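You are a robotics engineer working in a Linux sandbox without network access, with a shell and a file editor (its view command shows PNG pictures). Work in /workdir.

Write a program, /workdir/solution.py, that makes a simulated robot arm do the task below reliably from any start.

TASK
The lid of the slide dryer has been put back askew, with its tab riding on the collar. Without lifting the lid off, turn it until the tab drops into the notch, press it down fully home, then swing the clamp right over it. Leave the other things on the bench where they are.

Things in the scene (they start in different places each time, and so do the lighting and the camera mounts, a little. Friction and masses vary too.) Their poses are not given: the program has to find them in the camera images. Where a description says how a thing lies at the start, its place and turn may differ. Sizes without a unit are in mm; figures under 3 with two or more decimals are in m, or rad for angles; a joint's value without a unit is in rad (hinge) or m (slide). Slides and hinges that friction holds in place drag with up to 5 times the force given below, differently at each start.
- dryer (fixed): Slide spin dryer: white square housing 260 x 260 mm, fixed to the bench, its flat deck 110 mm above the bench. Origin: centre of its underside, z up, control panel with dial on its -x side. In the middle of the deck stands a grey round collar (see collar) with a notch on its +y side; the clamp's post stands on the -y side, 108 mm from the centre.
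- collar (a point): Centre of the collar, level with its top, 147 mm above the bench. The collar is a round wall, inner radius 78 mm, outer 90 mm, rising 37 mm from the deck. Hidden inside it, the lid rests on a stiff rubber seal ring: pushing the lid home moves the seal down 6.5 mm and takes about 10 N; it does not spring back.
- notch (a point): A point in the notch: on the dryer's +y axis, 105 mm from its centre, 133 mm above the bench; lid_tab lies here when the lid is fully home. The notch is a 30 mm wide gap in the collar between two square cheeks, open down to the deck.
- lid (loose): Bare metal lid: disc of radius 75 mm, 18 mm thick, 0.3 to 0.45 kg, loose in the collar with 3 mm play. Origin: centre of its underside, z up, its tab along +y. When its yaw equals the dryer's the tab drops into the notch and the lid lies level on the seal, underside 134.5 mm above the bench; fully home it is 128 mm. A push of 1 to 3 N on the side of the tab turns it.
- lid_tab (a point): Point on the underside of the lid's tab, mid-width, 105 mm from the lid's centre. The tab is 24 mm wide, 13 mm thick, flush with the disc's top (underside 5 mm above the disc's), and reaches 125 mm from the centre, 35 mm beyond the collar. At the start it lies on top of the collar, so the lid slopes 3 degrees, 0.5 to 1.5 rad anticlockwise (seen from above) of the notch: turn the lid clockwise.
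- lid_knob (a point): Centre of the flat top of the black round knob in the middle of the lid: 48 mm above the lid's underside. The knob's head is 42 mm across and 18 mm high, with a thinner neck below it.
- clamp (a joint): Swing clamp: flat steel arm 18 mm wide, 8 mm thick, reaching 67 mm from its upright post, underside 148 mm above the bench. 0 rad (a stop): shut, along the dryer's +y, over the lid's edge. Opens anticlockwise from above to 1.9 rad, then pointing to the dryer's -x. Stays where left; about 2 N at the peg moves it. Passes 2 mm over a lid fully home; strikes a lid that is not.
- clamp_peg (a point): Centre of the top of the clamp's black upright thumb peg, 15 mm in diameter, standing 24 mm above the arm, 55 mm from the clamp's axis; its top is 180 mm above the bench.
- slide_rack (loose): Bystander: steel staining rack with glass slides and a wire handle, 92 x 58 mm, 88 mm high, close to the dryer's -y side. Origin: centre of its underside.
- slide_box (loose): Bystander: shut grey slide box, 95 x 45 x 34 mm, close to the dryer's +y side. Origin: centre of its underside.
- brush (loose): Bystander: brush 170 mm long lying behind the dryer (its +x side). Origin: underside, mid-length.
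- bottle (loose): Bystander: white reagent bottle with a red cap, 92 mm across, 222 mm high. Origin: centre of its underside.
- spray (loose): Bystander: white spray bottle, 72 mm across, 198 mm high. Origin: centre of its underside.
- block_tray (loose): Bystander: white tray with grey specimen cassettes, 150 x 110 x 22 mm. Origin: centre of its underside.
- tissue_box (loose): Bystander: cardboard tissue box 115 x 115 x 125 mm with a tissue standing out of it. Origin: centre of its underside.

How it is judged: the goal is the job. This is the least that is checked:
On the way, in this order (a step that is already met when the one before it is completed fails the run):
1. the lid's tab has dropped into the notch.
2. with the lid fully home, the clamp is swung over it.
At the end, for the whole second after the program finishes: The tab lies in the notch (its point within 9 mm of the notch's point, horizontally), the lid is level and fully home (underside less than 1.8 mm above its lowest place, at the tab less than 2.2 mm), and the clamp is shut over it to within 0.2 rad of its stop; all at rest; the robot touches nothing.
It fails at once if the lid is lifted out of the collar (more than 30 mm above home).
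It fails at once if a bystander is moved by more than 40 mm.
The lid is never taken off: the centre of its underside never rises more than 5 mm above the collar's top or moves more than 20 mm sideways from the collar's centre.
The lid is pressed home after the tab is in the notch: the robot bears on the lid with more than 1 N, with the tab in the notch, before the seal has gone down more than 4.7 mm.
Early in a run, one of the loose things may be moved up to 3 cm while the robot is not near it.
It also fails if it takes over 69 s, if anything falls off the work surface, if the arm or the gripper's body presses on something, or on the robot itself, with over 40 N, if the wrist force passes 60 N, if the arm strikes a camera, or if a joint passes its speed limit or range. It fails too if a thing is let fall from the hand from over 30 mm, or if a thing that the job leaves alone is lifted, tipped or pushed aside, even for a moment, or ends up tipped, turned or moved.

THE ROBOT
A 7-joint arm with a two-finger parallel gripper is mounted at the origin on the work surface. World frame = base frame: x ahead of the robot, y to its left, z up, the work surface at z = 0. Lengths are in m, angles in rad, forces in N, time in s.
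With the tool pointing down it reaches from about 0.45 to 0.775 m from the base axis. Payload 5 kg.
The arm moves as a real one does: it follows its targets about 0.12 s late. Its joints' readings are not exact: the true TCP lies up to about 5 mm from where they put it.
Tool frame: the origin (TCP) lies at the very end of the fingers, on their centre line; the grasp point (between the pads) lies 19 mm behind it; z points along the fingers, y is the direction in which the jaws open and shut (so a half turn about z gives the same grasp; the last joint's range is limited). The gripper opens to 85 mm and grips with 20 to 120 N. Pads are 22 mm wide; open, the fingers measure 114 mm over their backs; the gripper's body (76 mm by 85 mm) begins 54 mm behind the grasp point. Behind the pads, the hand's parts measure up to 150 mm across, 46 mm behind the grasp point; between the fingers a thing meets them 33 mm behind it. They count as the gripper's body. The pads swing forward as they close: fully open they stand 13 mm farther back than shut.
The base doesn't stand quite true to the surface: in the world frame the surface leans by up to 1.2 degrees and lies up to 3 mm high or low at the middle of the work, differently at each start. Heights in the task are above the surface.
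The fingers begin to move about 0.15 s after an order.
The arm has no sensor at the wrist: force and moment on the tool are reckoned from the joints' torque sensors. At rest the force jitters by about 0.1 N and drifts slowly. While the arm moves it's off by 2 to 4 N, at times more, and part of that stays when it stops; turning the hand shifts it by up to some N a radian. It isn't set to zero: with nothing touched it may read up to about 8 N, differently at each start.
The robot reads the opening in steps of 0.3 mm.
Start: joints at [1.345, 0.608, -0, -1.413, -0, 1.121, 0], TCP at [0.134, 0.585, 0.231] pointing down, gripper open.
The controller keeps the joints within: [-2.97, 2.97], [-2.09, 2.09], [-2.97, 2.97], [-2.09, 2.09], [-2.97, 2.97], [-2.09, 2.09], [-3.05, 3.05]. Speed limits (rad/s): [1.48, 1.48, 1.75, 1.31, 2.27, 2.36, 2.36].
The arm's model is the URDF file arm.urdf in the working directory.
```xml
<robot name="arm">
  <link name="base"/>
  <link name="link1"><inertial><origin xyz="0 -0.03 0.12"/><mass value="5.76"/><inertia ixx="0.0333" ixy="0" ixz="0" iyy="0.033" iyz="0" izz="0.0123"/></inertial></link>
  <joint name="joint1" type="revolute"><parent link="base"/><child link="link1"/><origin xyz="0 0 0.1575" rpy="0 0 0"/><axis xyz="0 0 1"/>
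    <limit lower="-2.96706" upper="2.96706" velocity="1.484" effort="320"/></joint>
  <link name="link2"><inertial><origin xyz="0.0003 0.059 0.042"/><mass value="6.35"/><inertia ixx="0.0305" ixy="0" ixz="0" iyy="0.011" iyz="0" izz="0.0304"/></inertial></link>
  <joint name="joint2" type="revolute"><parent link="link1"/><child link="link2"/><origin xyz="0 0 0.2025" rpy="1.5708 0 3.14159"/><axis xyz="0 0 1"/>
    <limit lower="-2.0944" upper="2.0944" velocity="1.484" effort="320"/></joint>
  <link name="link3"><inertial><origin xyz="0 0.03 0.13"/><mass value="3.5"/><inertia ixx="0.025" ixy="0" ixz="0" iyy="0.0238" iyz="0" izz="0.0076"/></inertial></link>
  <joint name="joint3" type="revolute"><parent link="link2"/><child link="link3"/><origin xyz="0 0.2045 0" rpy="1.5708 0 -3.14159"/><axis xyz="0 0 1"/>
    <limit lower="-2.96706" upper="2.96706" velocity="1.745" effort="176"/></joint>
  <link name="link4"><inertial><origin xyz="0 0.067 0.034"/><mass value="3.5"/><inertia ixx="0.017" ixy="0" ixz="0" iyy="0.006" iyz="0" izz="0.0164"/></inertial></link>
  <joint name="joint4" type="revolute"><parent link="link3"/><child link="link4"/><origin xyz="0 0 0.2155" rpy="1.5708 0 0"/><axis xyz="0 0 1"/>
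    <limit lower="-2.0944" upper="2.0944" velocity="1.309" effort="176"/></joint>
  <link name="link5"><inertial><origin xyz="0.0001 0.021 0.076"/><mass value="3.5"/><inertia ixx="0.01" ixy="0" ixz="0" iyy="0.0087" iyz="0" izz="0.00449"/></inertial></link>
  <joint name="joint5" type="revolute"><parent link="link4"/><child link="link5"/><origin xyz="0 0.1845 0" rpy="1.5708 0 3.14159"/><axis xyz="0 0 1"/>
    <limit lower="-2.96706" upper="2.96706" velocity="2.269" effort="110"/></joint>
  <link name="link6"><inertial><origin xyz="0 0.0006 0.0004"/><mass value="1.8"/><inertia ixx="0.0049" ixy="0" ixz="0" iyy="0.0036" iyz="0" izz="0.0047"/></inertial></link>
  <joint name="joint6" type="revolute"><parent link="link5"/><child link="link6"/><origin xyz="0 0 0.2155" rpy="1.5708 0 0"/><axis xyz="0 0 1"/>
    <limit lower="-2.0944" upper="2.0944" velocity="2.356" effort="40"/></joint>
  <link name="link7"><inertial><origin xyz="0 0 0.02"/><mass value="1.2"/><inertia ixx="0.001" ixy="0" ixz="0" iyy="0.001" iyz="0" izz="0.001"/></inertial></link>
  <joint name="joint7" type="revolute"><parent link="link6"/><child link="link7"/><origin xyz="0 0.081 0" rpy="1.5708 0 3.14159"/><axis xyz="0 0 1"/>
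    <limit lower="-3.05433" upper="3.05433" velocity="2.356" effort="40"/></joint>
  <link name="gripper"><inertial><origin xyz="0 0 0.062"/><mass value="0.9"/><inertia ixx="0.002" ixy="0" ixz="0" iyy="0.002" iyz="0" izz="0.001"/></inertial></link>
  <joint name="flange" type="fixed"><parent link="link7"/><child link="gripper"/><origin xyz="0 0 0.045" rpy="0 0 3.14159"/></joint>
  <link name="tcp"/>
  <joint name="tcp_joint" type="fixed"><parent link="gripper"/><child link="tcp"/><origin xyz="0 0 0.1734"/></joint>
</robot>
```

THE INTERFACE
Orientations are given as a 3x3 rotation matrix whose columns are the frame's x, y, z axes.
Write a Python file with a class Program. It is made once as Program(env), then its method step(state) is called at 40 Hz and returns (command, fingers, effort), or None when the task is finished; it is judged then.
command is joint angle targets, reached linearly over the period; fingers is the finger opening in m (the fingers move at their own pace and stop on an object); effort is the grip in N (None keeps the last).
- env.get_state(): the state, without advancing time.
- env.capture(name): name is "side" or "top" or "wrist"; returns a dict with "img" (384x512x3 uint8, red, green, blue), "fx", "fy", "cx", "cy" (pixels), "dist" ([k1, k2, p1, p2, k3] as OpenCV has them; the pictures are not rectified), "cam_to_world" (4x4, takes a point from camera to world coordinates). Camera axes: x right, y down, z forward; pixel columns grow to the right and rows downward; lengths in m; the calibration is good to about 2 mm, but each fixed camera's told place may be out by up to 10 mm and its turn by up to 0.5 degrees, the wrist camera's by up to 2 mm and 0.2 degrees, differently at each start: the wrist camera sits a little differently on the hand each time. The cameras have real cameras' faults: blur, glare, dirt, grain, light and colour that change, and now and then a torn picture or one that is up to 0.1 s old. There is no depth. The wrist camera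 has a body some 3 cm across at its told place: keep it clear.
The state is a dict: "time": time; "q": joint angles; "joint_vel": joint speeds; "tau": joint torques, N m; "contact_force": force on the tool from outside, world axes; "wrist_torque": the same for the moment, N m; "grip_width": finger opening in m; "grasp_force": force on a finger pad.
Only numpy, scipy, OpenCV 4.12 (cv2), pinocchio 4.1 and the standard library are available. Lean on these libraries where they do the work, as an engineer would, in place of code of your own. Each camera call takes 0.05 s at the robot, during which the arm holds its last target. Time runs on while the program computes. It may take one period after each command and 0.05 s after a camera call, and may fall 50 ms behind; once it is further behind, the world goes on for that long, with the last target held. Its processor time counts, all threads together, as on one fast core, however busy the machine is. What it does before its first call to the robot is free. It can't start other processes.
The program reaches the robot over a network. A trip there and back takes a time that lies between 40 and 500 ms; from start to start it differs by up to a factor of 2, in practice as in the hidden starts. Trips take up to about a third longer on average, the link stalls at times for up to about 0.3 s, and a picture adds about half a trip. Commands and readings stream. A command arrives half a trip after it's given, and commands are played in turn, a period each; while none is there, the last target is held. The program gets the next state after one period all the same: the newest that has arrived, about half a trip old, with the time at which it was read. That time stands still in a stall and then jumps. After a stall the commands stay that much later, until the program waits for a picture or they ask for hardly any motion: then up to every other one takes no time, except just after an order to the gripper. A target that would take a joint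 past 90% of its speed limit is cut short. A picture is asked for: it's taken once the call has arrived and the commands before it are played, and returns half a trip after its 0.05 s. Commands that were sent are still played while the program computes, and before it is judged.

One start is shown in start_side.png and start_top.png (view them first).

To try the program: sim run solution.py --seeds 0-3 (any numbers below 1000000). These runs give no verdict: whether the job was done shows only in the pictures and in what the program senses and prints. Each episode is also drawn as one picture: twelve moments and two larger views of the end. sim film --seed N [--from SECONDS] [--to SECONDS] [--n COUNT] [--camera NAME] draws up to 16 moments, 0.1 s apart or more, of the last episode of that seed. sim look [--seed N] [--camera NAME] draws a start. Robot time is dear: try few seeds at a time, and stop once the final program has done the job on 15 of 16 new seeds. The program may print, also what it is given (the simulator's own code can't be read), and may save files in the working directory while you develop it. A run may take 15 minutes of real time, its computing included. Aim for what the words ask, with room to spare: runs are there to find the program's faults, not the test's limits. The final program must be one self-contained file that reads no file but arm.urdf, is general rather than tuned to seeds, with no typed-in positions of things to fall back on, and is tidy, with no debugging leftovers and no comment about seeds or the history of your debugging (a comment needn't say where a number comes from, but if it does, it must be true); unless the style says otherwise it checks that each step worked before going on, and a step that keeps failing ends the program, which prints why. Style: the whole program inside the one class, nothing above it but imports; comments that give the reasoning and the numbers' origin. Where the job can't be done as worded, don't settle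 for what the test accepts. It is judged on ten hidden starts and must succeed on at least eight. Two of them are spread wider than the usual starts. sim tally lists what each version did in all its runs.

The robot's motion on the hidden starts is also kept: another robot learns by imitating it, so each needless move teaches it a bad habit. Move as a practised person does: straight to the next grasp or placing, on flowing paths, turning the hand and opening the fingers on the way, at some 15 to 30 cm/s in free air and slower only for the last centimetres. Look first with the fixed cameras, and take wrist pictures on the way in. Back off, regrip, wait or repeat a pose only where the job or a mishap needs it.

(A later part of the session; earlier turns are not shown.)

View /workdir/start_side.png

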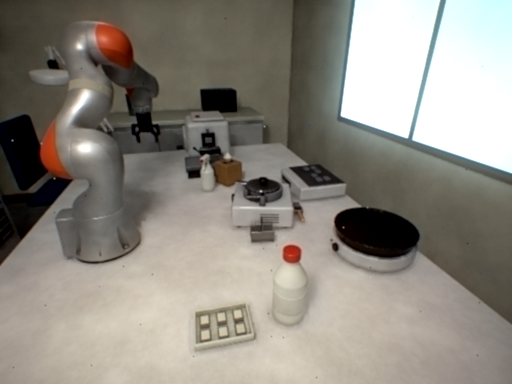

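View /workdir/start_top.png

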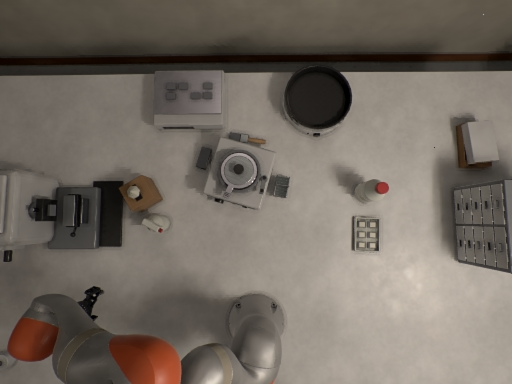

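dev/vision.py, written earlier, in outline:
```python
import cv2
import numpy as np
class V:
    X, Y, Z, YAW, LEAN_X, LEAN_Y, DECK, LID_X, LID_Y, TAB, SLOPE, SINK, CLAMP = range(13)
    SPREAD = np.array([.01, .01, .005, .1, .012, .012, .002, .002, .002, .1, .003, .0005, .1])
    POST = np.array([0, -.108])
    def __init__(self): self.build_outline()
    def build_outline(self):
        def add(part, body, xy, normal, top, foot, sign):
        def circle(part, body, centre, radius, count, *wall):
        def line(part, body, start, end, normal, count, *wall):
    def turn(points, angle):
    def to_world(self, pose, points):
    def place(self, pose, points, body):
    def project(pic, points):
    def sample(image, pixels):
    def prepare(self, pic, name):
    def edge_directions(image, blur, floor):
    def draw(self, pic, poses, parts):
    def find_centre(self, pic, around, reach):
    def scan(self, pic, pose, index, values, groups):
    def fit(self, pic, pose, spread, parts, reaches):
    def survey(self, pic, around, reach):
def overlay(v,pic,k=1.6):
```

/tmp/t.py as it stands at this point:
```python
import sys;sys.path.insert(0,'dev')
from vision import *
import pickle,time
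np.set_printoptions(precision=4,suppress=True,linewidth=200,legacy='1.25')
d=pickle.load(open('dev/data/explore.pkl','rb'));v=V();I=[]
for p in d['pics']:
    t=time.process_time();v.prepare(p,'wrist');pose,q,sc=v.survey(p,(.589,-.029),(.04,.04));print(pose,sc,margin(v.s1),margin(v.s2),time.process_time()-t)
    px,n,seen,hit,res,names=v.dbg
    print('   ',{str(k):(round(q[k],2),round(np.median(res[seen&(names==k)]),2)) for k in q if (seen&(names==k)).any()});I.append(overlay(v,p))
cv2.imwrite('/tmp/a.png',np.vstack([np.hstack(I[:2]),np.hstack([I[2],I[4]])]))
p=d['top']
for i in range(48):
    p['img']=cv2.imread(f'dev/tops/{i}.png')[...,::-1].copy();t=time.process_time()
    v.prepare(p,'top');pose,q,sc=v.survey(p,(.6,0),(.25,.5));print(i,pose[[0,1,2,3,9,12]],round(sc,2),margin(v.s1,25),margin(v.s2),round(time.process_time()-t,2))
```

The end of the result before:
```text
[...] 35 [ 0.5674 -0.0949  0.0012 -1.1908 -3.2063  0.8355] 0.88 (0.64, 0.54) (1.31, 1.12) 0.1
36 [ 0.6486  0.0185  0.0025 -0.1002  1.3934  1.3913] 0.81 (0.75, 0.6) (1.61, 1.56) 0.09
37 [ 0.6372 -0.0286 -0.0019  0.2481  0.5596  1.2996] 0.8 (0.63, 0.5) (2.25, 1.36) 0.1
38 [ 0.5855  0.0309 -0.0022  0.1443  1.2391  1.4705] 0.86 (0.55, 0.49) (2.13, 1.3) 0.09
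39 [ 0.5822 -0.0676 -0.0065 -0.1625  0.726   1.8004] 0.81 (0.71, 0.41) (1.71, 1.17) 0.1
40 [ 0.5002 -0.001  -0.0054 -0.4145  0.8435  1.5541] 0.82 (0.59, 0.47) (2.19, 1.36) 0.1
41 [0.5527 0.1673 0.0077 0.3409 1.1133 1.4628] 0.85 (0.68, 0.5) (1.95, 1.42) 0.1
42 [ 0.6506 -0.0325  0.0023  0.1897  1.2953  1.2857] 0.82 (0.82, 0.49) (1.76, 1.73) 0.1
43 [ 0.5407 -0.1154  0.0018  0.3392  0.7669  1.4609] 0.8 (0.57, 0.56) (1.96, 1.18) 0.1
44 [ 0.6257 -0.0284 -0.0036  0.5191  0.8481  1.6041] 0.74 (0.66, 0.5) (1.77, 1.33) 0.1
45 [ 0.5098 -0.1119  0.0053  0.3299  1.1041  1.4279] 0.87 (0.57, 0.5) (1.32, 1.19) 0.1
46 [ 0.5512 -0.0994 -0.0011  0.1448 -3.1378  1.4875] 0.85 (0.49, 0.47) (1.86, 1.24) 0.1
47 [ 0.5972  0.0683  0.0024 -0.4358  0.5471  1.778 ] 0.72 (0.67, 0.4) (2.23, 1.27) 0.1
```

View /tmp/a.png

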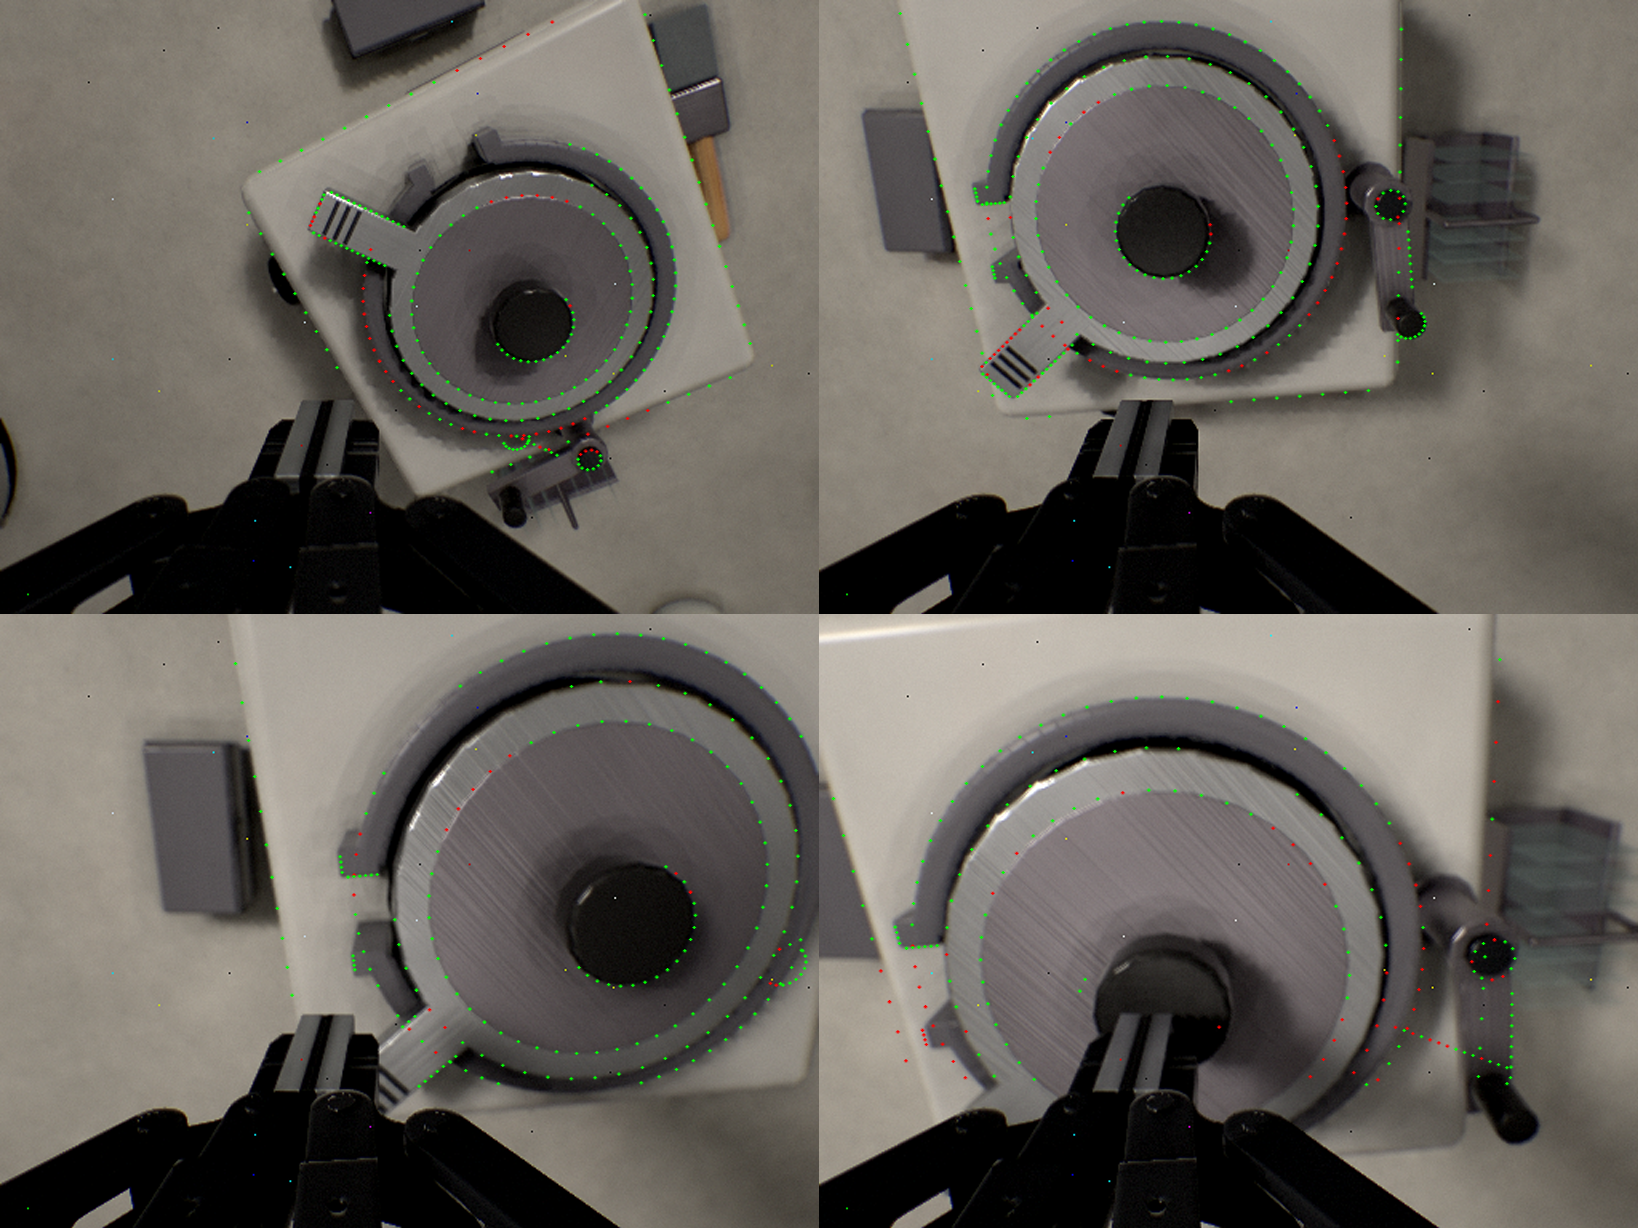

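```bash
cd /workdir; cat > solution.py <<'E'
import cv2
import numpy as np
import pinocchio as pin


class Program:
    """Seats the slide dryer's lid and shuts the clamp, using the shut fingers as a pusher.

    Pushing leaves the lid free to drop and the clamp free to follow its own hinge, which
    a grasp by this stiff arm would not. The job is a generator that yields joint targets.
    Hand poses are (x, y, z, heading of the tool's x axis); units are m, rad, N and s.
    """

    class Failure(Exception):
        """A step could not be done; the message says why."""

    PERIOD = 1 / 40
    TRIES = 3

    # The scene is one vector: the dryer's pose, the bench's lean, an allowance for the
    # deck's rounded edge, the lid's offset, turn, slope and depth, and the clamp's angle.
    X, Y, Z, YAW, LEAN_X, LEAN_Y, DECK, LID_X, LID_Y, TAB, SLOPE, SINK, CLAMP = range(13)
    # How far a fit may be expected to move each entry from its first guess.
    SPREAD = np.array([.01, .01, .005, .1, .012, .012, .002, .002, .002, .1, .003, .0005, .1])

    # Sizes from the task, in the dryer's frame.
    CENTRE = np.array([0., 0., 0.])
    POST = np.array([0., -.108, 0.])
    COLLAR_TOP = .147
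    LID_ON_SEAL = .1345
    KNOB_TOP = LID_ON_SEAL + .048
    SEAL_TRAVEL = .0065
    RIDING_SLOPE = .05
    PEG_ARM = .055
    CLAMP_OPEN = 1.9

    TAB_ARM = .114
    TAB_STANDOFF = .012 + .011
    PEG_STANDOFF = .0075 + .010

    FREE_SPEED = .27
    NEAR_SPEED = .15
    PUSH_SPEED = .07
    FINE_SPEED = .025
    TURN_SPEED = 1.5

    def __init__(self, env):
        self.env = env
        self.model = pin.buildModelFromUrdf("arm.urdf")
        self.data = self.model.createData()
        self.tcp = self.model.getFrameId("tcp")
        self.build_outline()
        self.job = self.do_job()
        self.state = self.joints = self.hand = self.scene = None

    def step(self, state):
        self.state = state
        try:
            return next(self.job), 0., 60.
        except StopIteration:
            print("Done: the lid is home and the clamp is shut.")
        except self.Failure as reason:
            print(f"Stopped: {reason}.")
        return None

    # ------------------------------------------------------------------ the job

    def do_job(self):
        self.joints = np.array(self.state["q"])
        start = self.tool_frame(self.joints)
        self.hand = np.r_[start.translation, np.arctan2(start.rotation[1, 0], start.rotation[0, 0])]
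        self.survey("top", (.6, 0.), (.25, .55))
        yield from self.approach()
        self.survey("wrist", self.scene[:2], (.04, .04))
        yield from self.turn_lid()
        yield from self.press_lid()
        yield from self.shut_clamp()

    def approach(self):
        """Swings round the base, rising early, to above the place where the push begins."""
        view = self.beside(self.CENTRE, self.scene[self.TAB], .1, .055, .32)
        share = np.linspace(0, 1, 25)[1:]
        ends = np.array([self.hand, view])
        radius = np.interp(share, (0, 1), np.hypot(ends[:, 0], ends[:, 1]))
        bearing = np.interp(share, (0, 1), np.arctan2(ends[:, 1], ends[:, 0]))
        height = np.interp(1 - (1 - share) ** 3, (0, 1), ends[:, 2])
        heading = np.interp(share, (0, 1), ends[:, 3])
        path = np.c_[radius * np.cos(bearing), radius * np.sin(bearing), height, heading]
        yield from self.move([(pose, self.FREE_SPEED) for pose in path])
        yield from self.settle()

    def turn_lid(self):
        for _ in range(self.TRIES):
            tab = self.scene[self.TAB]
            side = np.sign(tab - self.scene[self.LID_X] / .085)
            standoff = side * self.TAB_STANDOFF

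            def at(angle, gap, height):
                return self.beside(self.CENTRE, angle, self.TAB_ARM, standoff + side * gap, height)

            last = side * min(abs(tab), .12)
            path = [(at(tab, .014, .19), self.FREE_SPEED), (at(tab, .012, .151), self.NEAR_SPEED)]
            path += [(at(angle, 0, .15), self.PUSH_SPEED) for angle in np.linspace(tab, last, 20)]
            path += [(at(0, 0, .144), self.FINE_SPEED)]
            yield from self.move(path)
            yield from self.move([(at(0, .004, .148), self.PUSH_SPEED),
                                  (at(0, .004, .185), self.NEAR_SPEED),
                                  (self.beside(self.CENTRE, 0, .03, .015, .22), self.FREE_SPEED)])
            yield from self.settle()
            self.inspect_lid()
            if self.scene[self.SLOPE] < self.RIDING_SLOPE / 2 and abs(self.scene[self.TAB]) < .1:
                return
        raise self.Failure("the tab does not drop into the notch")

    def press_lid(self):
        x, y = self.scene[[self.LID_X, self.LID_Y]]
        yield from self.move([(self.beside(self.CENTRE, 0, y, -x, self.KNOB_TOP + .014), self.NEAR_SPEED),
                              (self.beside(self.CENTRE, 0, y, -x, self.KNOB_TOP + .005), self.PUSH_SPEED)])
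        f0 = self.state["contact_force"][2]
        lead = .001
        for i in range(400):
            f = self.state["contact_force"][2] - f0
            z = self.tool_frame(self.state["q"]).translation[2]
            k = 24000 * (.59 / np.hypot(*self.hand[:2])) ** 1.5
            lead = min(max(f, 10) + 20, 50) / k
            if f > 44:
                break
            pose = self.hand.copy()
            pose[2] = np.clip(z - lead, pose[2] - .0003, pose[2])
            yield self.aim(pose)
        for i in range(12):
            yield self.joints

    def shut_clamp(self):
        def at(angle, gap, height):
            return self.beside(self.POST, angle, self.PEG_ARM, self.PEG_STANDOFF + gap, height, -np.pi / 2)

        opened = self.CLAMP_OPEN
        path = [(self.hand + [0, 0, .022, 0], self.NEAR_SPEED), (at(opened, .014, .2), self.FREE_SPEED),
                (at(opened, .012, .166), self.NEAR_SPEED)]
        path += [(at(angle, 0, .166), self.PUSH_SPEED) for angle in np.linspace(opened, .15, 25)]
        yield from self.move(path)
        d = self.turn([1, 0, 0], self.scene[self.YAW])
        for i in range(100):
            lead = (self.hand[:3] - self.tool_frame(self.state["q"]).translation) @ d
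            yield self.aim(self.hand + np.r_[d, 0] * np.clip(.002 - lead, 0, .0005))
        yield from self.move([(at(0, .006, .17), self.PUSH_SPEED), (at(0, .006, .25), self.NEAR_SPEED)])
        yield from self.settle()
        self.picture("wrist")

    # ------------------------------------------------------------------ motion

    def beside(self, pivot, angle, arm, standoff, height, twist=0.):
        """Hand pose `standoff` anticlockwise of a lever that lies `angle` from the dryer's +y."""
        point = self.to_world(self.scene, pivot + self.turn([-standoff, arm, height], angle))
        return np.r_[point, self.scene[self.YAW] + angle + twist]

    def tool_frame(self, joints):
        pin.framesForwardKinematics(self.model, self.data, np.asarray(joints))
        return self.data.oMf[self.tcp].copy()

    def aim(self, pose):
        """Makes `pose` the hand's target and returns the joint angles for it."""
        radius = np.hypot(*pose[:2])
        rise = pose[2] + .2994 - .36
        wrist = np.clip(radius, *np.sqrt(np.array([.44, .79]) ** 2 - rise ** 2))
        lean = np.arcsin((wrist - radius) / .2994) * np.array([-pose[1], pose[0], 0]) / radius
        rotation = pin.exp3(lean) @ pin.rpy.rpyToMatrix(np.pi, 0, pose[3])
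        joints, used = self.joints.copy(), [0, 1, 3, 4, 5, 6]
        for _ in range(3):
            frame = self.tool_frame(joints)
            error = np.r_[pose[:3] - frame.translation, pin.log3(rotation @ frame.rotation.T)]
            joints[used] += np.linalg.solve(self.jacobian(joints)[:, used], error)
        if np.any(abs(joints) > self.model.upperPositionLimit - .01):
            raise self.Failure("the dryer stands out of the arm's reach")
        self.joints, self.hand = joints, pose
        return joints

    def jacobian(self, joints):
        return pin.computeFrameJacobian(self.model, self.data, joints, self.tcp, pin.LOCAL_WORLD_ALIGNED)

    def move(self, path):
        """Flows through (pose, speed) waypoints."""
        poses = np.array([self.hand] + [pose for pose, _ in path])
        legs = np.diff(poses, axis=0)
        spans = np.maximum(np.linalg.norm(legs[:, :3], axis=1) / [speed for _, speed in path],
                           abs(legs[:, 3]) / self.TURN_SPEED)
        times = np.r_[0, np.cumsum(spans)]
        window = np.hanning(15)[1:-1]
        ticks = np.arange(2 - len(window), np.ceil(times[-1] / self.PERIOD) + len(window)) * self.PERIOD
        track = [np.convolve(np.interp(ticks, times, axis), window / window.sum(), "valid") for axis in poses.T]
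        for pose in np.transpose(track):
            yield self.aim(pose)

    def settle(self):
        for _ in range(6):
            yield self.joints

    # ------------------------------------------------------------------ the dryer's outline

    def build_outline(self):
        rows, parts = [], []

        def add(part, body, xy, normal, height, sign, walled):
            parts.extend([part] * len(xy))
            rows.append(np.c_[xy, normal, np.tile([height, sign, walled, body], (len(xy), 1))])

        def circle(part, body, centre, radius, count, *edge, gap=0.):
            angle = np.linspace(gap, 2 * np.pi - gap, 2 * count + 1)[1::2]
            normal = np.c_[-np.sin(angle), np.cos(angle)]
            add(part, body, centre + radius * normal, normal, *edge)

        def line(part, body, start, end, normal, count, *edge):
            add(part, body, np.linspace(start, end, count), np.tile(normal, (count, 1)), *edge)

        dryer, lid, clamp = range(3)
        circle("collar", dryer, (0, 0), .090, 72, self.COLLAR_TOP, 0, True, gap=.28)
        circle("post", dryer, self.POST[:2], .0075, 12, .162, 1, False)
        circle("rim", lid, (0, 0), .075, 48, .017, -1, True, gap=.17)
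        circle("ring", lid, (0, 0), .0625, 48, .0185, 0, False)
        circle("knob", lid, (0, 0), .021, 32, .047, 1, True)
        circle("peg", clamp, (0, self.PEG_ARM), .0075, 20, .179, 1, True)
        line("tab", lid, (-.009, .125), (.009, .125), (0, 1), 8, .018, 0, False)
        for s in (-1, 1):
            line("deck", dryer, (s * .129, -.11), (s * .129, .11), (s, 0), 16, .106, 0, True)
            line("deck", dryer, (-.11, s * .129), (.11, s * .129), (0, s), 16, .106, 0, True)
            line("cheek", dryer, (s * .015, .080), (s * .015, .091), (-s, 0), 6, self.COLLAR_TOP, 0, True)
            line("cheek", dryer, (s * .017, .093), (s * .023, .093), (0, 1), 4, self.COLLAR_TOP, 0, True)
            line("tab", lid, (s * .012, .080), (s * .012, .122), (s, 0), 14, .018, 0, False)
            line("arm", clamp, (s * .009, .016), (s * .009, .045), (s, 0), 8, .156, 0, False)
        self.outline, self.parts = np.vstack(rows), np.array(parts)

    @staticmethod
    def turn(points, angle):
        c, s = np.cos(angle), np.sin(angle)
        x, y, z = np.moveaxis(np.asarray(points, float), -1, 0)
        return np.stack(np.broadcast_arrays(c * x - s * y, s * x + c * y, z), -1)

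    def to_world(self, scene, points):
        x, y, z = np.moveaxis(self.turn(points, scene[self.YAW]), -1, 0)
        a, b, up = scene[self.LEAN_X], scene[self.LEAN_Y], z - self.COLLAR_TOP
        return np.stack([scene[self.X] + x - a * up, scene[self.Y] + y - b * up,
                         scene[self.Z] + z + a * x + b * y], -1)

    def place(self, scene, points, body):
        x, y, z = np.moveaxis(points, -1, 0)
        slope = scene[self.SLOPE]
        lid = np.stack(np.broadcast_arrays(x, y - slope * z, z + slope * (y + .073)), -1)
        origin = np.stack([scene[self.LID_X], scene[self.LID_Y], self.LID_ON_SEAL - scene[self.SINK]], -1)
        lid = self.turn(lid, scene[self.TAB]) + origin
        clamp = self.turn(points, scene[self.CLAMP]) + self.POST
        return self.to_world(scene, np.choose(body.astype(int)[:, None], [points, lid, clamp]))

    def draw(self, pic, scenes, parts):
        chosen = np.isin(self.parts, parts)
        x, y, nx, ny, z, sign, walled, body = self.outline[chosen].T
        scene = scenes.T[..., None]
        outward, onward = np.c_[nx, ny, 0 * nx], np.c_[-ny, nx, 0 * nx]
        points = np.c_[x, y, z] + (scene[self.DECK] * (self.parts[chosen] == "deck"))[..., None] * outward
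        edge, beyond, along = (self.place(scene, points + .001 * way, body) for way in (0, outward, onward))
        pixel = self.project(pic, edge)
        tangent = self.project(pic, along) - pixel
        normal = tangent[..., ::-1] * (-1, 1) / (np.linalg.norm(tangent, axis=-1, keepdims=True) + 1e-9)
        facing = ((beyond - edge) / .001 * (pic["cam_to_world"][:3, 3] - edge)).sum(-1) > .005
        seen = (self.sample(pic["clear"], pixel) > .99) & ~(facing & (walled > 0))
        return pixel, normal, seen, sign

    # ------------------------------------------------------------------ pictures

    def picture(self, camera):
        pic = dict(self.env.capture(camera))
        grey = cv2.cvtColor(pic["img"], cv2.COLOR_RGB2GRAY).astype(np.float32)
        pic["grey"] = cv2.GaussianBlur(grey + 15, (0, 0), .7)
        pic["log"] = np.log(pic["grey"])
        clear = pic["clear"] = np.zeros_like(grey)
        clear[6:-6, 6:-6] = 1
        if camera == "wrist":
            clear[238:, 150:250] = clear[296:] = 0
        return pic

    @staticmethod
    def project(pic, points):
        frame = pic["cam_to_world"]
        local = (points - frame[:3, 3]) @ frame[:3, :3]
        x, y = np.clip(np.moveaxis(local[..., :2] / local[..., 2:], -1, 0), -1.2, 1.2)
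        k1, k2, p1, p2, k3 = pic["dist"]
        r2 = x * x + y * y
        gain = 1 + r2 * (k1 + r2 * (k2 + r2 * k3))
        u = x * gain + 2 * p1 * x * y + p2 * (r2 + 2 * x * x)
        v = y * gain + 2 * p2 * x * y + p1 * (r2 + 2 * y * y)
        return np.stack([pic["fx"] * u + pic["cx"], pic["fy"] * v + pic["cy"]], -1)

    @staticmethod
    def sample(image, pixels):
        return cv2.remap(image, pixels.astype(np.float32), None, cv2.INTER_LINEAR,
                         borderMode=cv2.BORDER_REPLICATE)

    @staticmethod
    def edge_directions(log_image):
        image = cv2.GaussianBlur(log_image, (0, 0), .6)
        slope = np.dstack([cv2.Sobel(image, -1, 1, 0), cv2.Sobel(image, -1, 0, 1)]) / 8
        return slope / np.sqrt((slope ** 2).sum(-1, keepdims=True) + .015 ** 2)

    def find_centre(self, pic, around, reach):
        cell = .003
        x, y = np.meshgrid(*[np.arange(c - r - .1, c + r + .1, cell) for c, r in zip(around, reach)])
        u, v = np.meshgrid(*[np.arange(-33, 34) * cell] * 2)
        distance = np.hypot(u, v) + 1e-9
        score = 0
        for radius, height, sign in ((.021, .184, 1), (.075, .155, -1), (.090, self.COLLAR_TOP, 1)):
            plan = self.sample(pic["log"], self.project(pic, np.dstack([x, y, 0 * x + height])))
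            edges = self.edge_directions(plan)
            ring = np.exp(-.5 * ((distance - radius) / cell) ** 2)
            ring *= sign / (3 * ring.sum() * distance)
            score += cv2.filter2D(edges[..., 0], -1, ring * u) + cv2.filter2D(edges[..., 1], -1, ring * v)
        best = score.argmax()
        return x.flat[best], y.flat[best], score.flat[best]

    def scan(self, pic, scene, index, values, parts):
        scenes = np.tile(scene, (len(values), 1))
        scenes[:, index] = values
        edges = self.edge_directions(pic["log"])
        score = 0
        for part in parts:
            pixel, normal, seen, sign = self.draw(pic, scenes, [part])
            across = (self.sample(edges, pixel) * normal).sum(-1)
            agreement = np.where(sign == 0, across ** 2, sign * across)
            if part == "peg":
                inside = [self.sample(pic["log"], pixel - depth * normal) for depth in (3, 7, 11)]
                agreement += np.median(pic["log"]) - np.mean(inside, 0)
            score += (agreement * seen).sum(1) / (seen.sum(1) + 3)
        self.last_scan = score  #DEV
        return scenes[score.argmax()]

    def fit(self, pic, scene, spread, parts, reaches):
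        prior = scene
        names = self.parts[np.isin(self.parts, parts)]
        pixels_per_metre = pic["fx"] / (pic["cam_to_world"][2, 3] - self.COLLAR_TOP)
        for reach in np.ceil(np.array(reaches) * pixels_per_metre):
            nudged = scene + np.vstack([0 * scene, 1e-3 * np.diag(spread)])
            pixel, normal, seen, sign = self.draw(pic, nudged, parts)
            jacobian = ((pixel[1:] - pixel[0]) * normal[0]).sum(-1).T / 1e-3
            steps = np.arange(-reach - .75, reach + 1, .25)
            profile = self.sample(pic["grey"], pixel[0][:, None] + steps[:, None] * normal[0][:, None])
            rise = (profile[:, 6:] - profile[:, :-6]) / profile.mean(1, keepdims=True)
            steps = steps[3:-3]
            contrast = np.where(sign[:, None] == 0, abs(rise), sign[:, None] * rise)
            best = (contrast * np.exp(-.5 * (steps / reach) ** 2)).argmax(1)
            miss, contrast = steps[best], contrast[np.arange(len(best)), best]
            found = seen[0] & (contrast > .02) & (abs(miss) < reach)
            change = np.zeros(len(scene))
            for scale in np.geomspace(reach, .8, 5):
                weight = found * np.minimum(contrast / .06, 1) / (1 + ((miss - jacobian @ change) / scale) ** 2) ** 2
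                change = np.linalg.solve((jacobian.T * weight) @ jacobian + np.eye(len(scene)),
                                         (jacobian.T * weight) @ miss + (prior - scene) / spread)
            scene = scene + change * spread
        hit = found & (abs(miss - jacobian @ change) < 1.2)
        self.dbg = (pixel[0], normal[0], seen[0], hit, miss - jacobian @ change, names)  #DEV
        return scene, {part: hit[names == part].sum() / max(seen[0][names == part].sum(), 6) for part in parts}

    def survey(self, camera, around, reach):
        for _ in range(self.TRIES):
            pic = self.picture(camera)
            scene = np.zeros(len(self.SPREAD))
            scene[self.X], scene[self.Y], score = self.find_centre(pic, around, reach)
            scene[self.SINK] = -.0036
            scene, _ = self.fit(pic, scene, self.SPREAD, ["collar", "rim", "knob"], (.005, .003))
            scene[[self.LID_X, self.LID_Y, self.SINK, self.SLOPE]] = 0, 0, 0, self.RIDING_SLOPE
            scene = self.scan(pic, scene, self.YAW, np.arange(-np.pi, np.pi, .012), ["deck", "cheek", "post"])
            self.s1 = self.last_scan  #DEV
            scene = self.scan(pic, scene, self.TAB, np.arange(.35, 1.8, .01), ["tab"])
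            self.s2 = self.last_scan  #DEV
            parts = ["collar", "deck", "cheek", "post", "rim", "ring", "knob", "tab"]
            scene, match = self.fit(pic, scene, self.SPREAD, parts, (.004, .002, .002))
            scene = self.scan(pic, scene, self.CLAMP, np.arange(.8, 2, .02), ["peg", "arm"])
            self.match = match, score  #DEV
            if score > .42:
                self.scene = scene
                return
        raise self.Failure(f"the {camera} camera does not find the dryer")

    def inspect_lid(self):
        pic = self.picture("wrist")
        scene, _ = self.fit(pic, self.scene, self.SPREAD / 4, ["collar", "deck", "post"], (.004, .002))
        scene[self.SLOPE] = self.RIDING_SLOPE / 2
        spread = self.SPREAD / 4
        spread[[self.LID_X, self.LID_Y, self.TAB, self.SLOPE]] = .003, .003, .05, .05
        angles = np.arange(-.3, max(scene[self.TAB], .3), .01)
        scene[self.TAB] = 0
        scene, _ = self.fit(pic, scene, spread, ["collar", "deck", "rim", "ring", "knob"], (.005, .003))
        scene = self.scan(pic, scene, self.TAB, angles, ["tab"])
        parts = ["collar", "deck", "cheek", "post", "rim", "ring", "knob", "tab"]
        self.scene, match = self.fit(pic, scene, spread, parts, (.002, .0015))
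        self.match = match, 0  #DEV
E
cat > dev/logger.py <<'E'

import pickle, os
_Base = Program
class _Env:
    def __init__(s, env): s.env=env; s.pics=[]
    def capture(s,n):
        p=s.env.capture(n); s.pics.append((n,p)); return p
    def get_state(s): return s.env.get_state()
class Program(_Base):
    def __init__(s, env):
        super().__init__(_Env(env)); s.log=[]; s.phase=0; s.last=None
        np.set_printoptions(precision=4,suppress=True,linewidth=200)
    def turn_lid(s,*a): s.phase=1; return (yield from super().turn_lid(*a))
    def press_lid(s,*a): s.phase=2; return (yield from super().press_lid(*a))
    def shut_clamp(s,*a): s.phase=3; return (yield from super().shut_clamp(*a))
    def step(s, st):
        r=super().step(st)
        if s.scene is not None and (s.last is None or (s.last!=s.scene).any()):
            s.last=s.scene.copy(); print(round(st['time'],2),s.scene)
        s.log.append(dict(t=st['time'],ph=s.phase,cmd=s.hand.copy(),qc=s.joints.copy(),q=np.array(st['q']),p=s.tool_frame(st['q']).translation.copy(),F=np.array(st['contact_force']),M=np.array(st['wrist_torque']),tau=np.array(st['tau']),w=st['grip_width'],scene=s.last))
        if r is None:
            k=int(abs(s.env.pics[0][1]['cam_to_world'][0,3])*1e6)
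            pickle.dump(dict(log=s.log,pics=s.env.pics),open(f'dev/data/run_{k}.pkl','wb')); print('id',k)
        return r
E
cat > dev/run.sh <<'E'
cd /workdir; cat solution.py dev/logger.py > dev/logged.py; sim run dev/logged.py --seeds $1
E
cat > dev/off.py <<'E'
import sys;sys.path[:0]=['.','dev']
import numpy as np,cv2,pickle,time,glob
from solution import Program
from vision import overlay,margin
np.set_printoptions(precision=4,suppress=True,linewidth=200,legacy='1.25')
class Env:
    def capture(s,n): return s.p
env=Env();v=Program(env)
def res():
    px,n,seen,hit,r,names=v.dbg;q=v.match[0]
    return {str(k):(round(q[k],2),round(np.median(r[seen&(names==k)]),2)) for k in q if (seen&(names==k)).any()}
E
cat > /tmp/t.py <<'E'
import sys;sys.path.insert(0,'dev')
from off import *
d=pickle.load(open('dev/data/explore.pkl','rb'))
for env.p in d['pics'][:3]:
    v.survey('wrist',(.589,-.029),(.04,.04));print(v.scene,margin(v.s1),margin(v.s2),margin(v.last_scan,10));print('   ',res())
env.p=d['top']
for i in range(48):
    env.p['img']=cv2.imread(f'dev/tops/{i}.png')[...,::-1].copy();t=time.process_time()
    v.survey('top',(.6,0),(.25,.55));print(i,v.scene[[0,1,3,9]],margin(v.s1),margin(v.s2,30),round(time.process_time()-t,2))
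E
python3 /tmp/t.py
```

```text
[ 0.5906 -0.0202 -0.0043  0.0837  0.0172  0.0097 -0.0004 -0.0006 -0.0007  0.6588  0.0487  0.      1.04  ] (1.7, 1.01) (0.64, 0.55) (1.2, 0.64)
    {'collar': (0.85, 0.01), 'deck': (0.88, 0.01), 'post': (0.83, 0.43), 'rim': (1.0, -0.09), 'ring': (0.94, 0.27), 'knob': (1.0, -0.48), 'tab': (0.78, -0.28)}
[ 0.5895 -0.0202 -0.0041  0.0884  0.0134  0.0215 -0.002  -0.0007  0.0006  0.6593  0.0492  0.0002  1.66  ] (1.85, 1.27) (0.72, 0.33) (2.6, 1.34)
    {'collar': (0.83, 0.01), 'deck': (0.87, 0.03), 'cheek': (1.0, 0.26), 'post': (0.83, 0.24), 'rim': (0.96, -0.24), 'ring': (0.92, 0.26), 'knob': (0.82, -0.02), 'tab': (0.78, 0.03)}
[ 0.5899 -0.0205 -0.0032  0.0895  0.0163  0.0097  0.0001 -0.0007  0.0001  0.6484  0.0482  0.0003  1.    ] (1.03, 0.87) (0.73, 0.49) (0.46, 0.0)
    {'collar': (0.87, -0.02), 'deck': (1.0, -0.07), 'cheek': (0.79, 0.95), 'rim': (0.95, -0.29), 'ring': (0.88, 0.28), 'knob': (0.78, -0.53), 'tab': (0.9, -0.13)}
0 [ 0.5347 -0.0116 -0.4579  1.2234] (2.03, 1.22) (0.58, 0.19) 0.1
1 [0.6221 0.0422 0.4935 0.903 ] (2.12, 1.43) (0.59, 0.24) 0.1
2 [ 0.575   0.0506 -0.4045  0.5547] (2.16, 1.4) (0.65, 0.23) 0.11
3 [ 0.5881 -0.0269  0.0827  0.6588] (2.17, 1.48) (0.64, 0.54) 0.1
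4 [ 0.5618 -0.074  -0.4007  0.6539] (1.78, 1.21) (0.54, 0.46) 0.11
5 [ 0.6691  0.0318 -0.1845  0.5554] (2.12, 1.47) (0.68, 0.17) 0.11
6 [ 0.6304 -0.0319 -0.1212  0.8409] (1.91, 1.28) (0.67, 0.22) 0.11
7 [ 0.5792  0.1764 -0.2674  1.3106] (2.0, 1.43) (0.71, 0.38) 0.11
8 [0.6084 0.2637 0.2772 0.8978] (2.04, 1.49) (0.67, 0.3) 0.11
9 [ 0.6164 -0.0121 -1.4098  1.7783] (1.72, 1.51) (0.25, 0.23) 0.11
10 [ 0.6133 -0.0615 -0.361   1.3365] (1.9, 1.56) (0.63, 0.22) 0.11
11 [ 0.4962 -0.0102 -0.4422  0.6292] (1.8, 1.4) (0.61, 0.26) 0.1
12 [ 0.5981  0.154  -0.304   0.6138] (2.22, 1.22) (0.81, 0.51) 0.11
13 [ 0.5844  0.1525 -0.2074  0.4989] (1.91, 1.3) (0.45, 0.23) 0.11
14 [ 0.5335 -0.0912  0.354   1.2364] (1.5, 1.39) (0.57, 0.4) 0.11
15 [ 0.5703  0.1706 -0.4372  0.8317] (2.08, 1.19) (0.67, 0.35) 0.1
16 [ 0.5995 -0.1331 -0.1139  1.3597] (1.91, 1.4) (0.57, 0.3) 0.11
17 [ 0.5088  0.013  -0.1193  1.1011] (2.09, 1.35) (0.68, 0.32) 0.1
18 [ 0.6285  0.1002 -0.4222  1.0853] (1.94, 1.42) (0.65, 0.29) 0.1
19 [ 0.5536  0.0169 -0.4124  1.0405] (2.14, 1.38) (0.71, 0.38) 0.11
20 [ 0.5412  0.0493 -1.5571  1.6922] (1.7, 1.61) (0.33, 0.29) 0.11
21 [ 0.5485  0.1328 -0.3737  0.5961] (1.88, 1.25) (0.66, 0.52) 0.11
22 [ 0.6091 -0.0184  0.1849  1.3281] (1.93, 1.68) (0.68, 0.3) 0.11
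23 [ 0.5059  0.158  -0.3682  0.9188] (2.06, 1.02) (0.64, 0.36) 0.11
24 [ 0.4766  0.0454 -0.0016  0.5811] (2.09, 1.24) (0.58, 0.39) 0.11
25 [ 0.5819 -0.1299 -0.0753  1.2797] (1.9, 1.44) (0.83, 0.57) 0.11
26 [ 0.479  -0.1616  0.213   0.6749] (1.36, 1.26) (0.62, 0.2) 0.11
27 [ 0.5778 -0.0101 -0.1661  0.6905] (1.9, 1.47) (0.69, 0.33) 0.11
28 [ 0.5032  0.1778 -0.4377  1.4337] (2.15, 1.39) (0.83, 0.47) 0.11
29 [ 0.5684 -0.0665 -0.1846  0.8795] (2.19, 1.44) (0.69, 0.34) 0.11
30 [0.563  0.0425 0.1419 0.6224] (1.74, 1.22) (0.65, 0.28) 0.11
31 [ 0.5613 -0.0949 -0.0207  0.6701] (1.85, 1.44) (0.66, 0.43) 0.11
32 [ 0.6035  0.1271 -0.1201  1.1566] (1.79, 1.41) (0.52, 0.47) 0.11
33 [ 0.5056  0.1357 -0.2453  1.0341] (2.14, 1.49) (0.55, 0.35) 0.11
34 [0.6259 0.0628 0.1548 1.4167] (2.05, 1.47) (0.77, 0.37) 0.11
35 [ 0.5672 -0.095   0.4935  1.3878] (1.3, 1.23) (0.65, 0.15) 0.11
36 [ 0.6493  0.0182 -0.1068  1.4043] (1.75, 1.6) (0.75, 0.47) 0.11
37 [ 0.6372 -0.0283  0.2511  0.5565] (2.19, 1.32) (0.65, 0.2) 0.11
38 [0.5861 0.0306 0.1484 1.2334] (2.07, 1.26) (0.55, 0.42) 0.11
39 [ 0.5825 -0.0678 -0.1591  0.7296] (1.73, 1.17) (0.69, 0.36) 0.11
40 [ 0.5003 -0.0007 -0.4099  0.8345] (2.14, 1.33) (0.59, 0.26) 0.11
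41 [0.5534 0.1677 0.3439 1.1161] (1.94, 1.39) (0.74, 0.42) 0.11
42 [ 0.6519 -0.0327  0.186   1.3035] (2.0, 1.72) (0.83, 0.36) 0.11
43 [ 0.5406 -0.1154  0.3432  0.7639] (1.88, 1.25) (0.59, 0.23) 0.11
44 [ 0.6258 -0.0264  0.5234  0.8496] (1.68, 1.45) (0.67, 0.33) 0.11
45 [ 0.5098 -0.1119  0.3345  1.1009] (1.27, 1.23) (0.55, 0.37) 0.11
46 [ 0.5507 -0.0996  0.1527  1.2955] (1.84, 1.3) (0.54, 0.31) 0.11
47 [ 0.5976  0.0684 -0.4331  0.5461] (2.03, 1.2) (0.67, 0.34) 0.11
```

```bash
cd /workdir; python3 - <<'E'
s=open('solution.py').read()
s=s.replace('def scan(self, pic, scene, index, values, parts):','def scan(self, pic, scene, index, values, parts, bias=0.):').replace('''        score = 0
        for part in parts:''','''        score = np.zeros(len(values)) + bias
        for part in parts:''')
s=s.replace('''            scene = self.scan(pic, scene, self.YAW, np.arange(-np.pi, np.pi, .012), ["deck", "cheek", "post"])''','''            yaws = np.arange(-np.pi, np.pi, .012)
            scene = self.scan(pic, scene, self.YAW, yaws, ["deck", "cheek", "post"], .6 * np.cos(yaws))''')
s=s.replace('''            scene = self.scan(pic, scene, self.CLAMP, np.arange(.8, 2, .02), ["peg", "arm"])\n''','')
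open('solution.py','w').write(s)
E
cat > dev/show.py <<'E'
import sys;sys.path.insert(0,'dev')
from off import *
d=pickle.load(open(f'dev/data/run_{sys.argv[1]}.pkl','rb'));ph=[int(c) for c in sys.argv[2]];n=int(sys.argv[3])
np.set_printoptions(precision=1,formatter={'float':'{:6.1f}'.format})
for l in d['log'][::n]:
    if l['ph'] in ph:
        s=l['scene'];f=lambda p:v.turn(p[:3]-s[:3],-s[3])*1e3
        print('%5.2f'%l['t'],l['ph'],f(l['cmd']),f(l['p']),v.turn(l['F']-d['log'][0]['F'],-s[3]),'%.1f'%(l['w']*1e3))
E
sh dev/run.sh 3
```

```text
seed 3: stopped at 11.14 s: the force at the wrist passed 60 N (11.14 s, 0.07 s of it while the program computed)
  peaks (forces smoothed over 0.04 s; joint_speed as a share of its limit): {'wrist_N': 60.32, 'joint_speed': 0.36}
  printed:
    0.0 [ 0.588  -0.0269 -0.0029  0.0822  0.0029  0.004  -0.0004 -0.0009  0.0002  0.6598  0.05    0.      0.    ]
    3.39 [ 0.5904 -0.0202 -0.0031  0.0877  0.0205  0.0183 -0.0009 -0.0003  0.0001  0.6592  0.0483  0.0002  0.    ]
    7.49 [ 0.5892 -0.0208 -0.0028  0.0908  0.0208  0.0178 -0.0017  0.0028  0.001   0.016  -0.0047  0.0002  0.    ]
seed 3 drawn, picture: /workdir/pics/film_4_3.png
1 run
```

View /workdir/pics/film_4_3.png

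```bash
cd /workdir; ls dev/data; grep -n "def press_lid" -A20 solution.py
```

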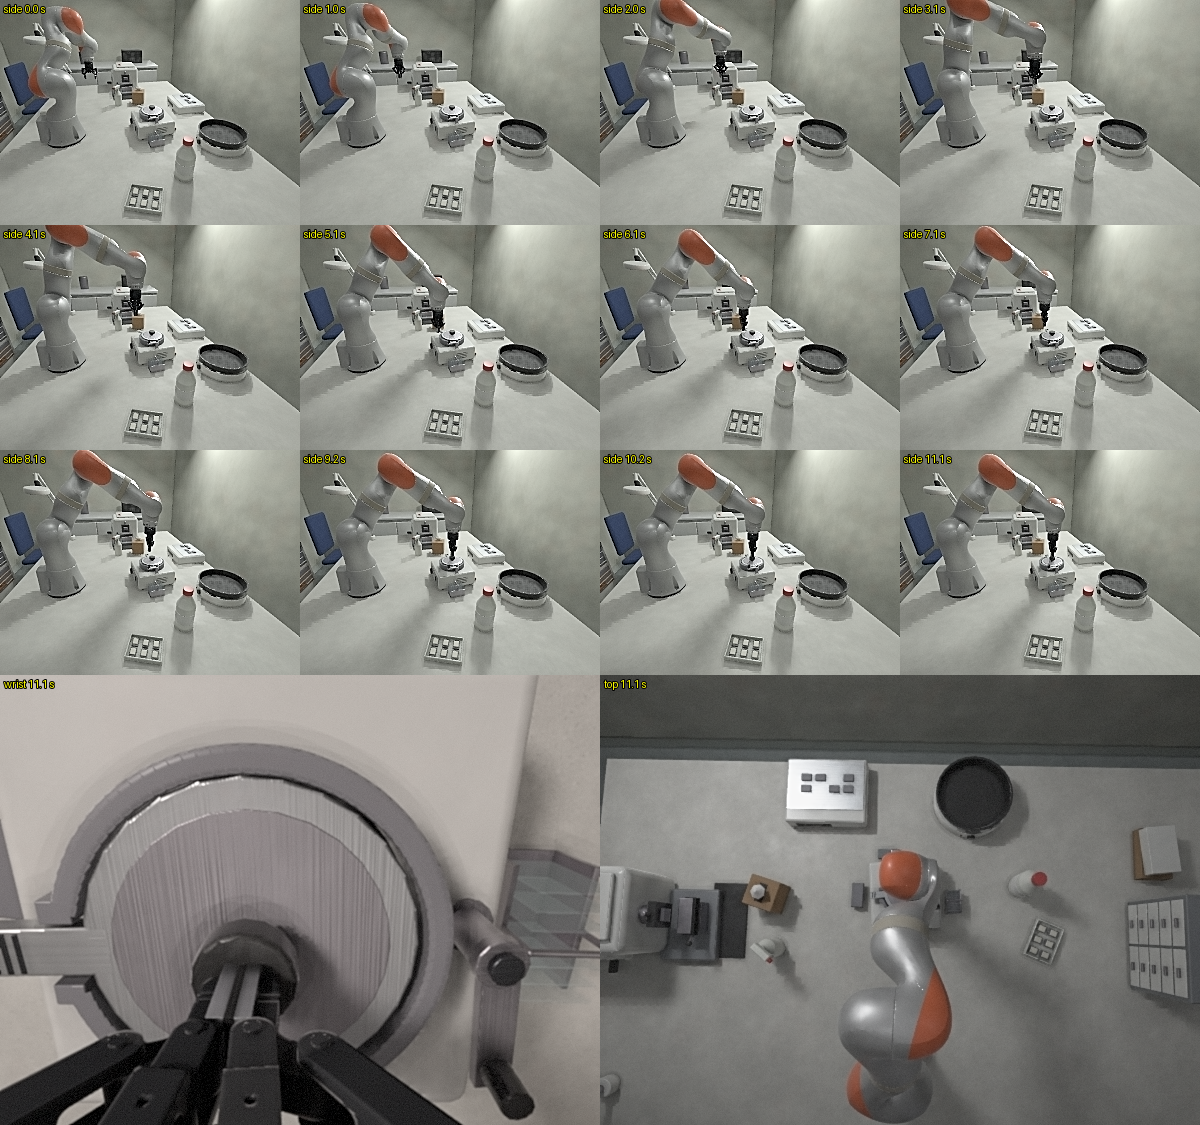

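```text
explore.pkl
start_4481324.pkl
start_4483432.pkl
115:    def press_lid(self):
116-        x, y = self.scene[[self.LID_X, self.LID_Y]]
117-        yield from self.move([(self.beside(self.CENTRE, 0, y, -x, self.KNOB_TOP + .014), self.NEAR_SPEED),
118-                              (self.beside(self.CENTRE, 0, y, -x, self.KNOB_TOP + .005), self.PUSH_SPEED)])
119-        f0 = self.state["contact_force"][2]
120-        lead = .001
121-        for i in range(400):
122-            f = self.state["contact_force"][2] - f0
123-            z = self.tool_frame(self.state["q"]).translation[2]
124-            k = 24000 * (.59 / np.hypot(*self.hand[:2])) ** 1.5
125-            lead = min(max(f, 10) + 20, 50) / k
126-            if f > 44:
127-                break
128-            pose = self.hand.copy()
129-            pose[2] = np.clip(z - lead, pose[2] - .0003, pose[2])
130-            yield self.aim(pose)
131-        for i in range(12):
132-            yield self.joints
133-
134-    def shut_clamp(self):
135-        def at(angle, gap, height):
```

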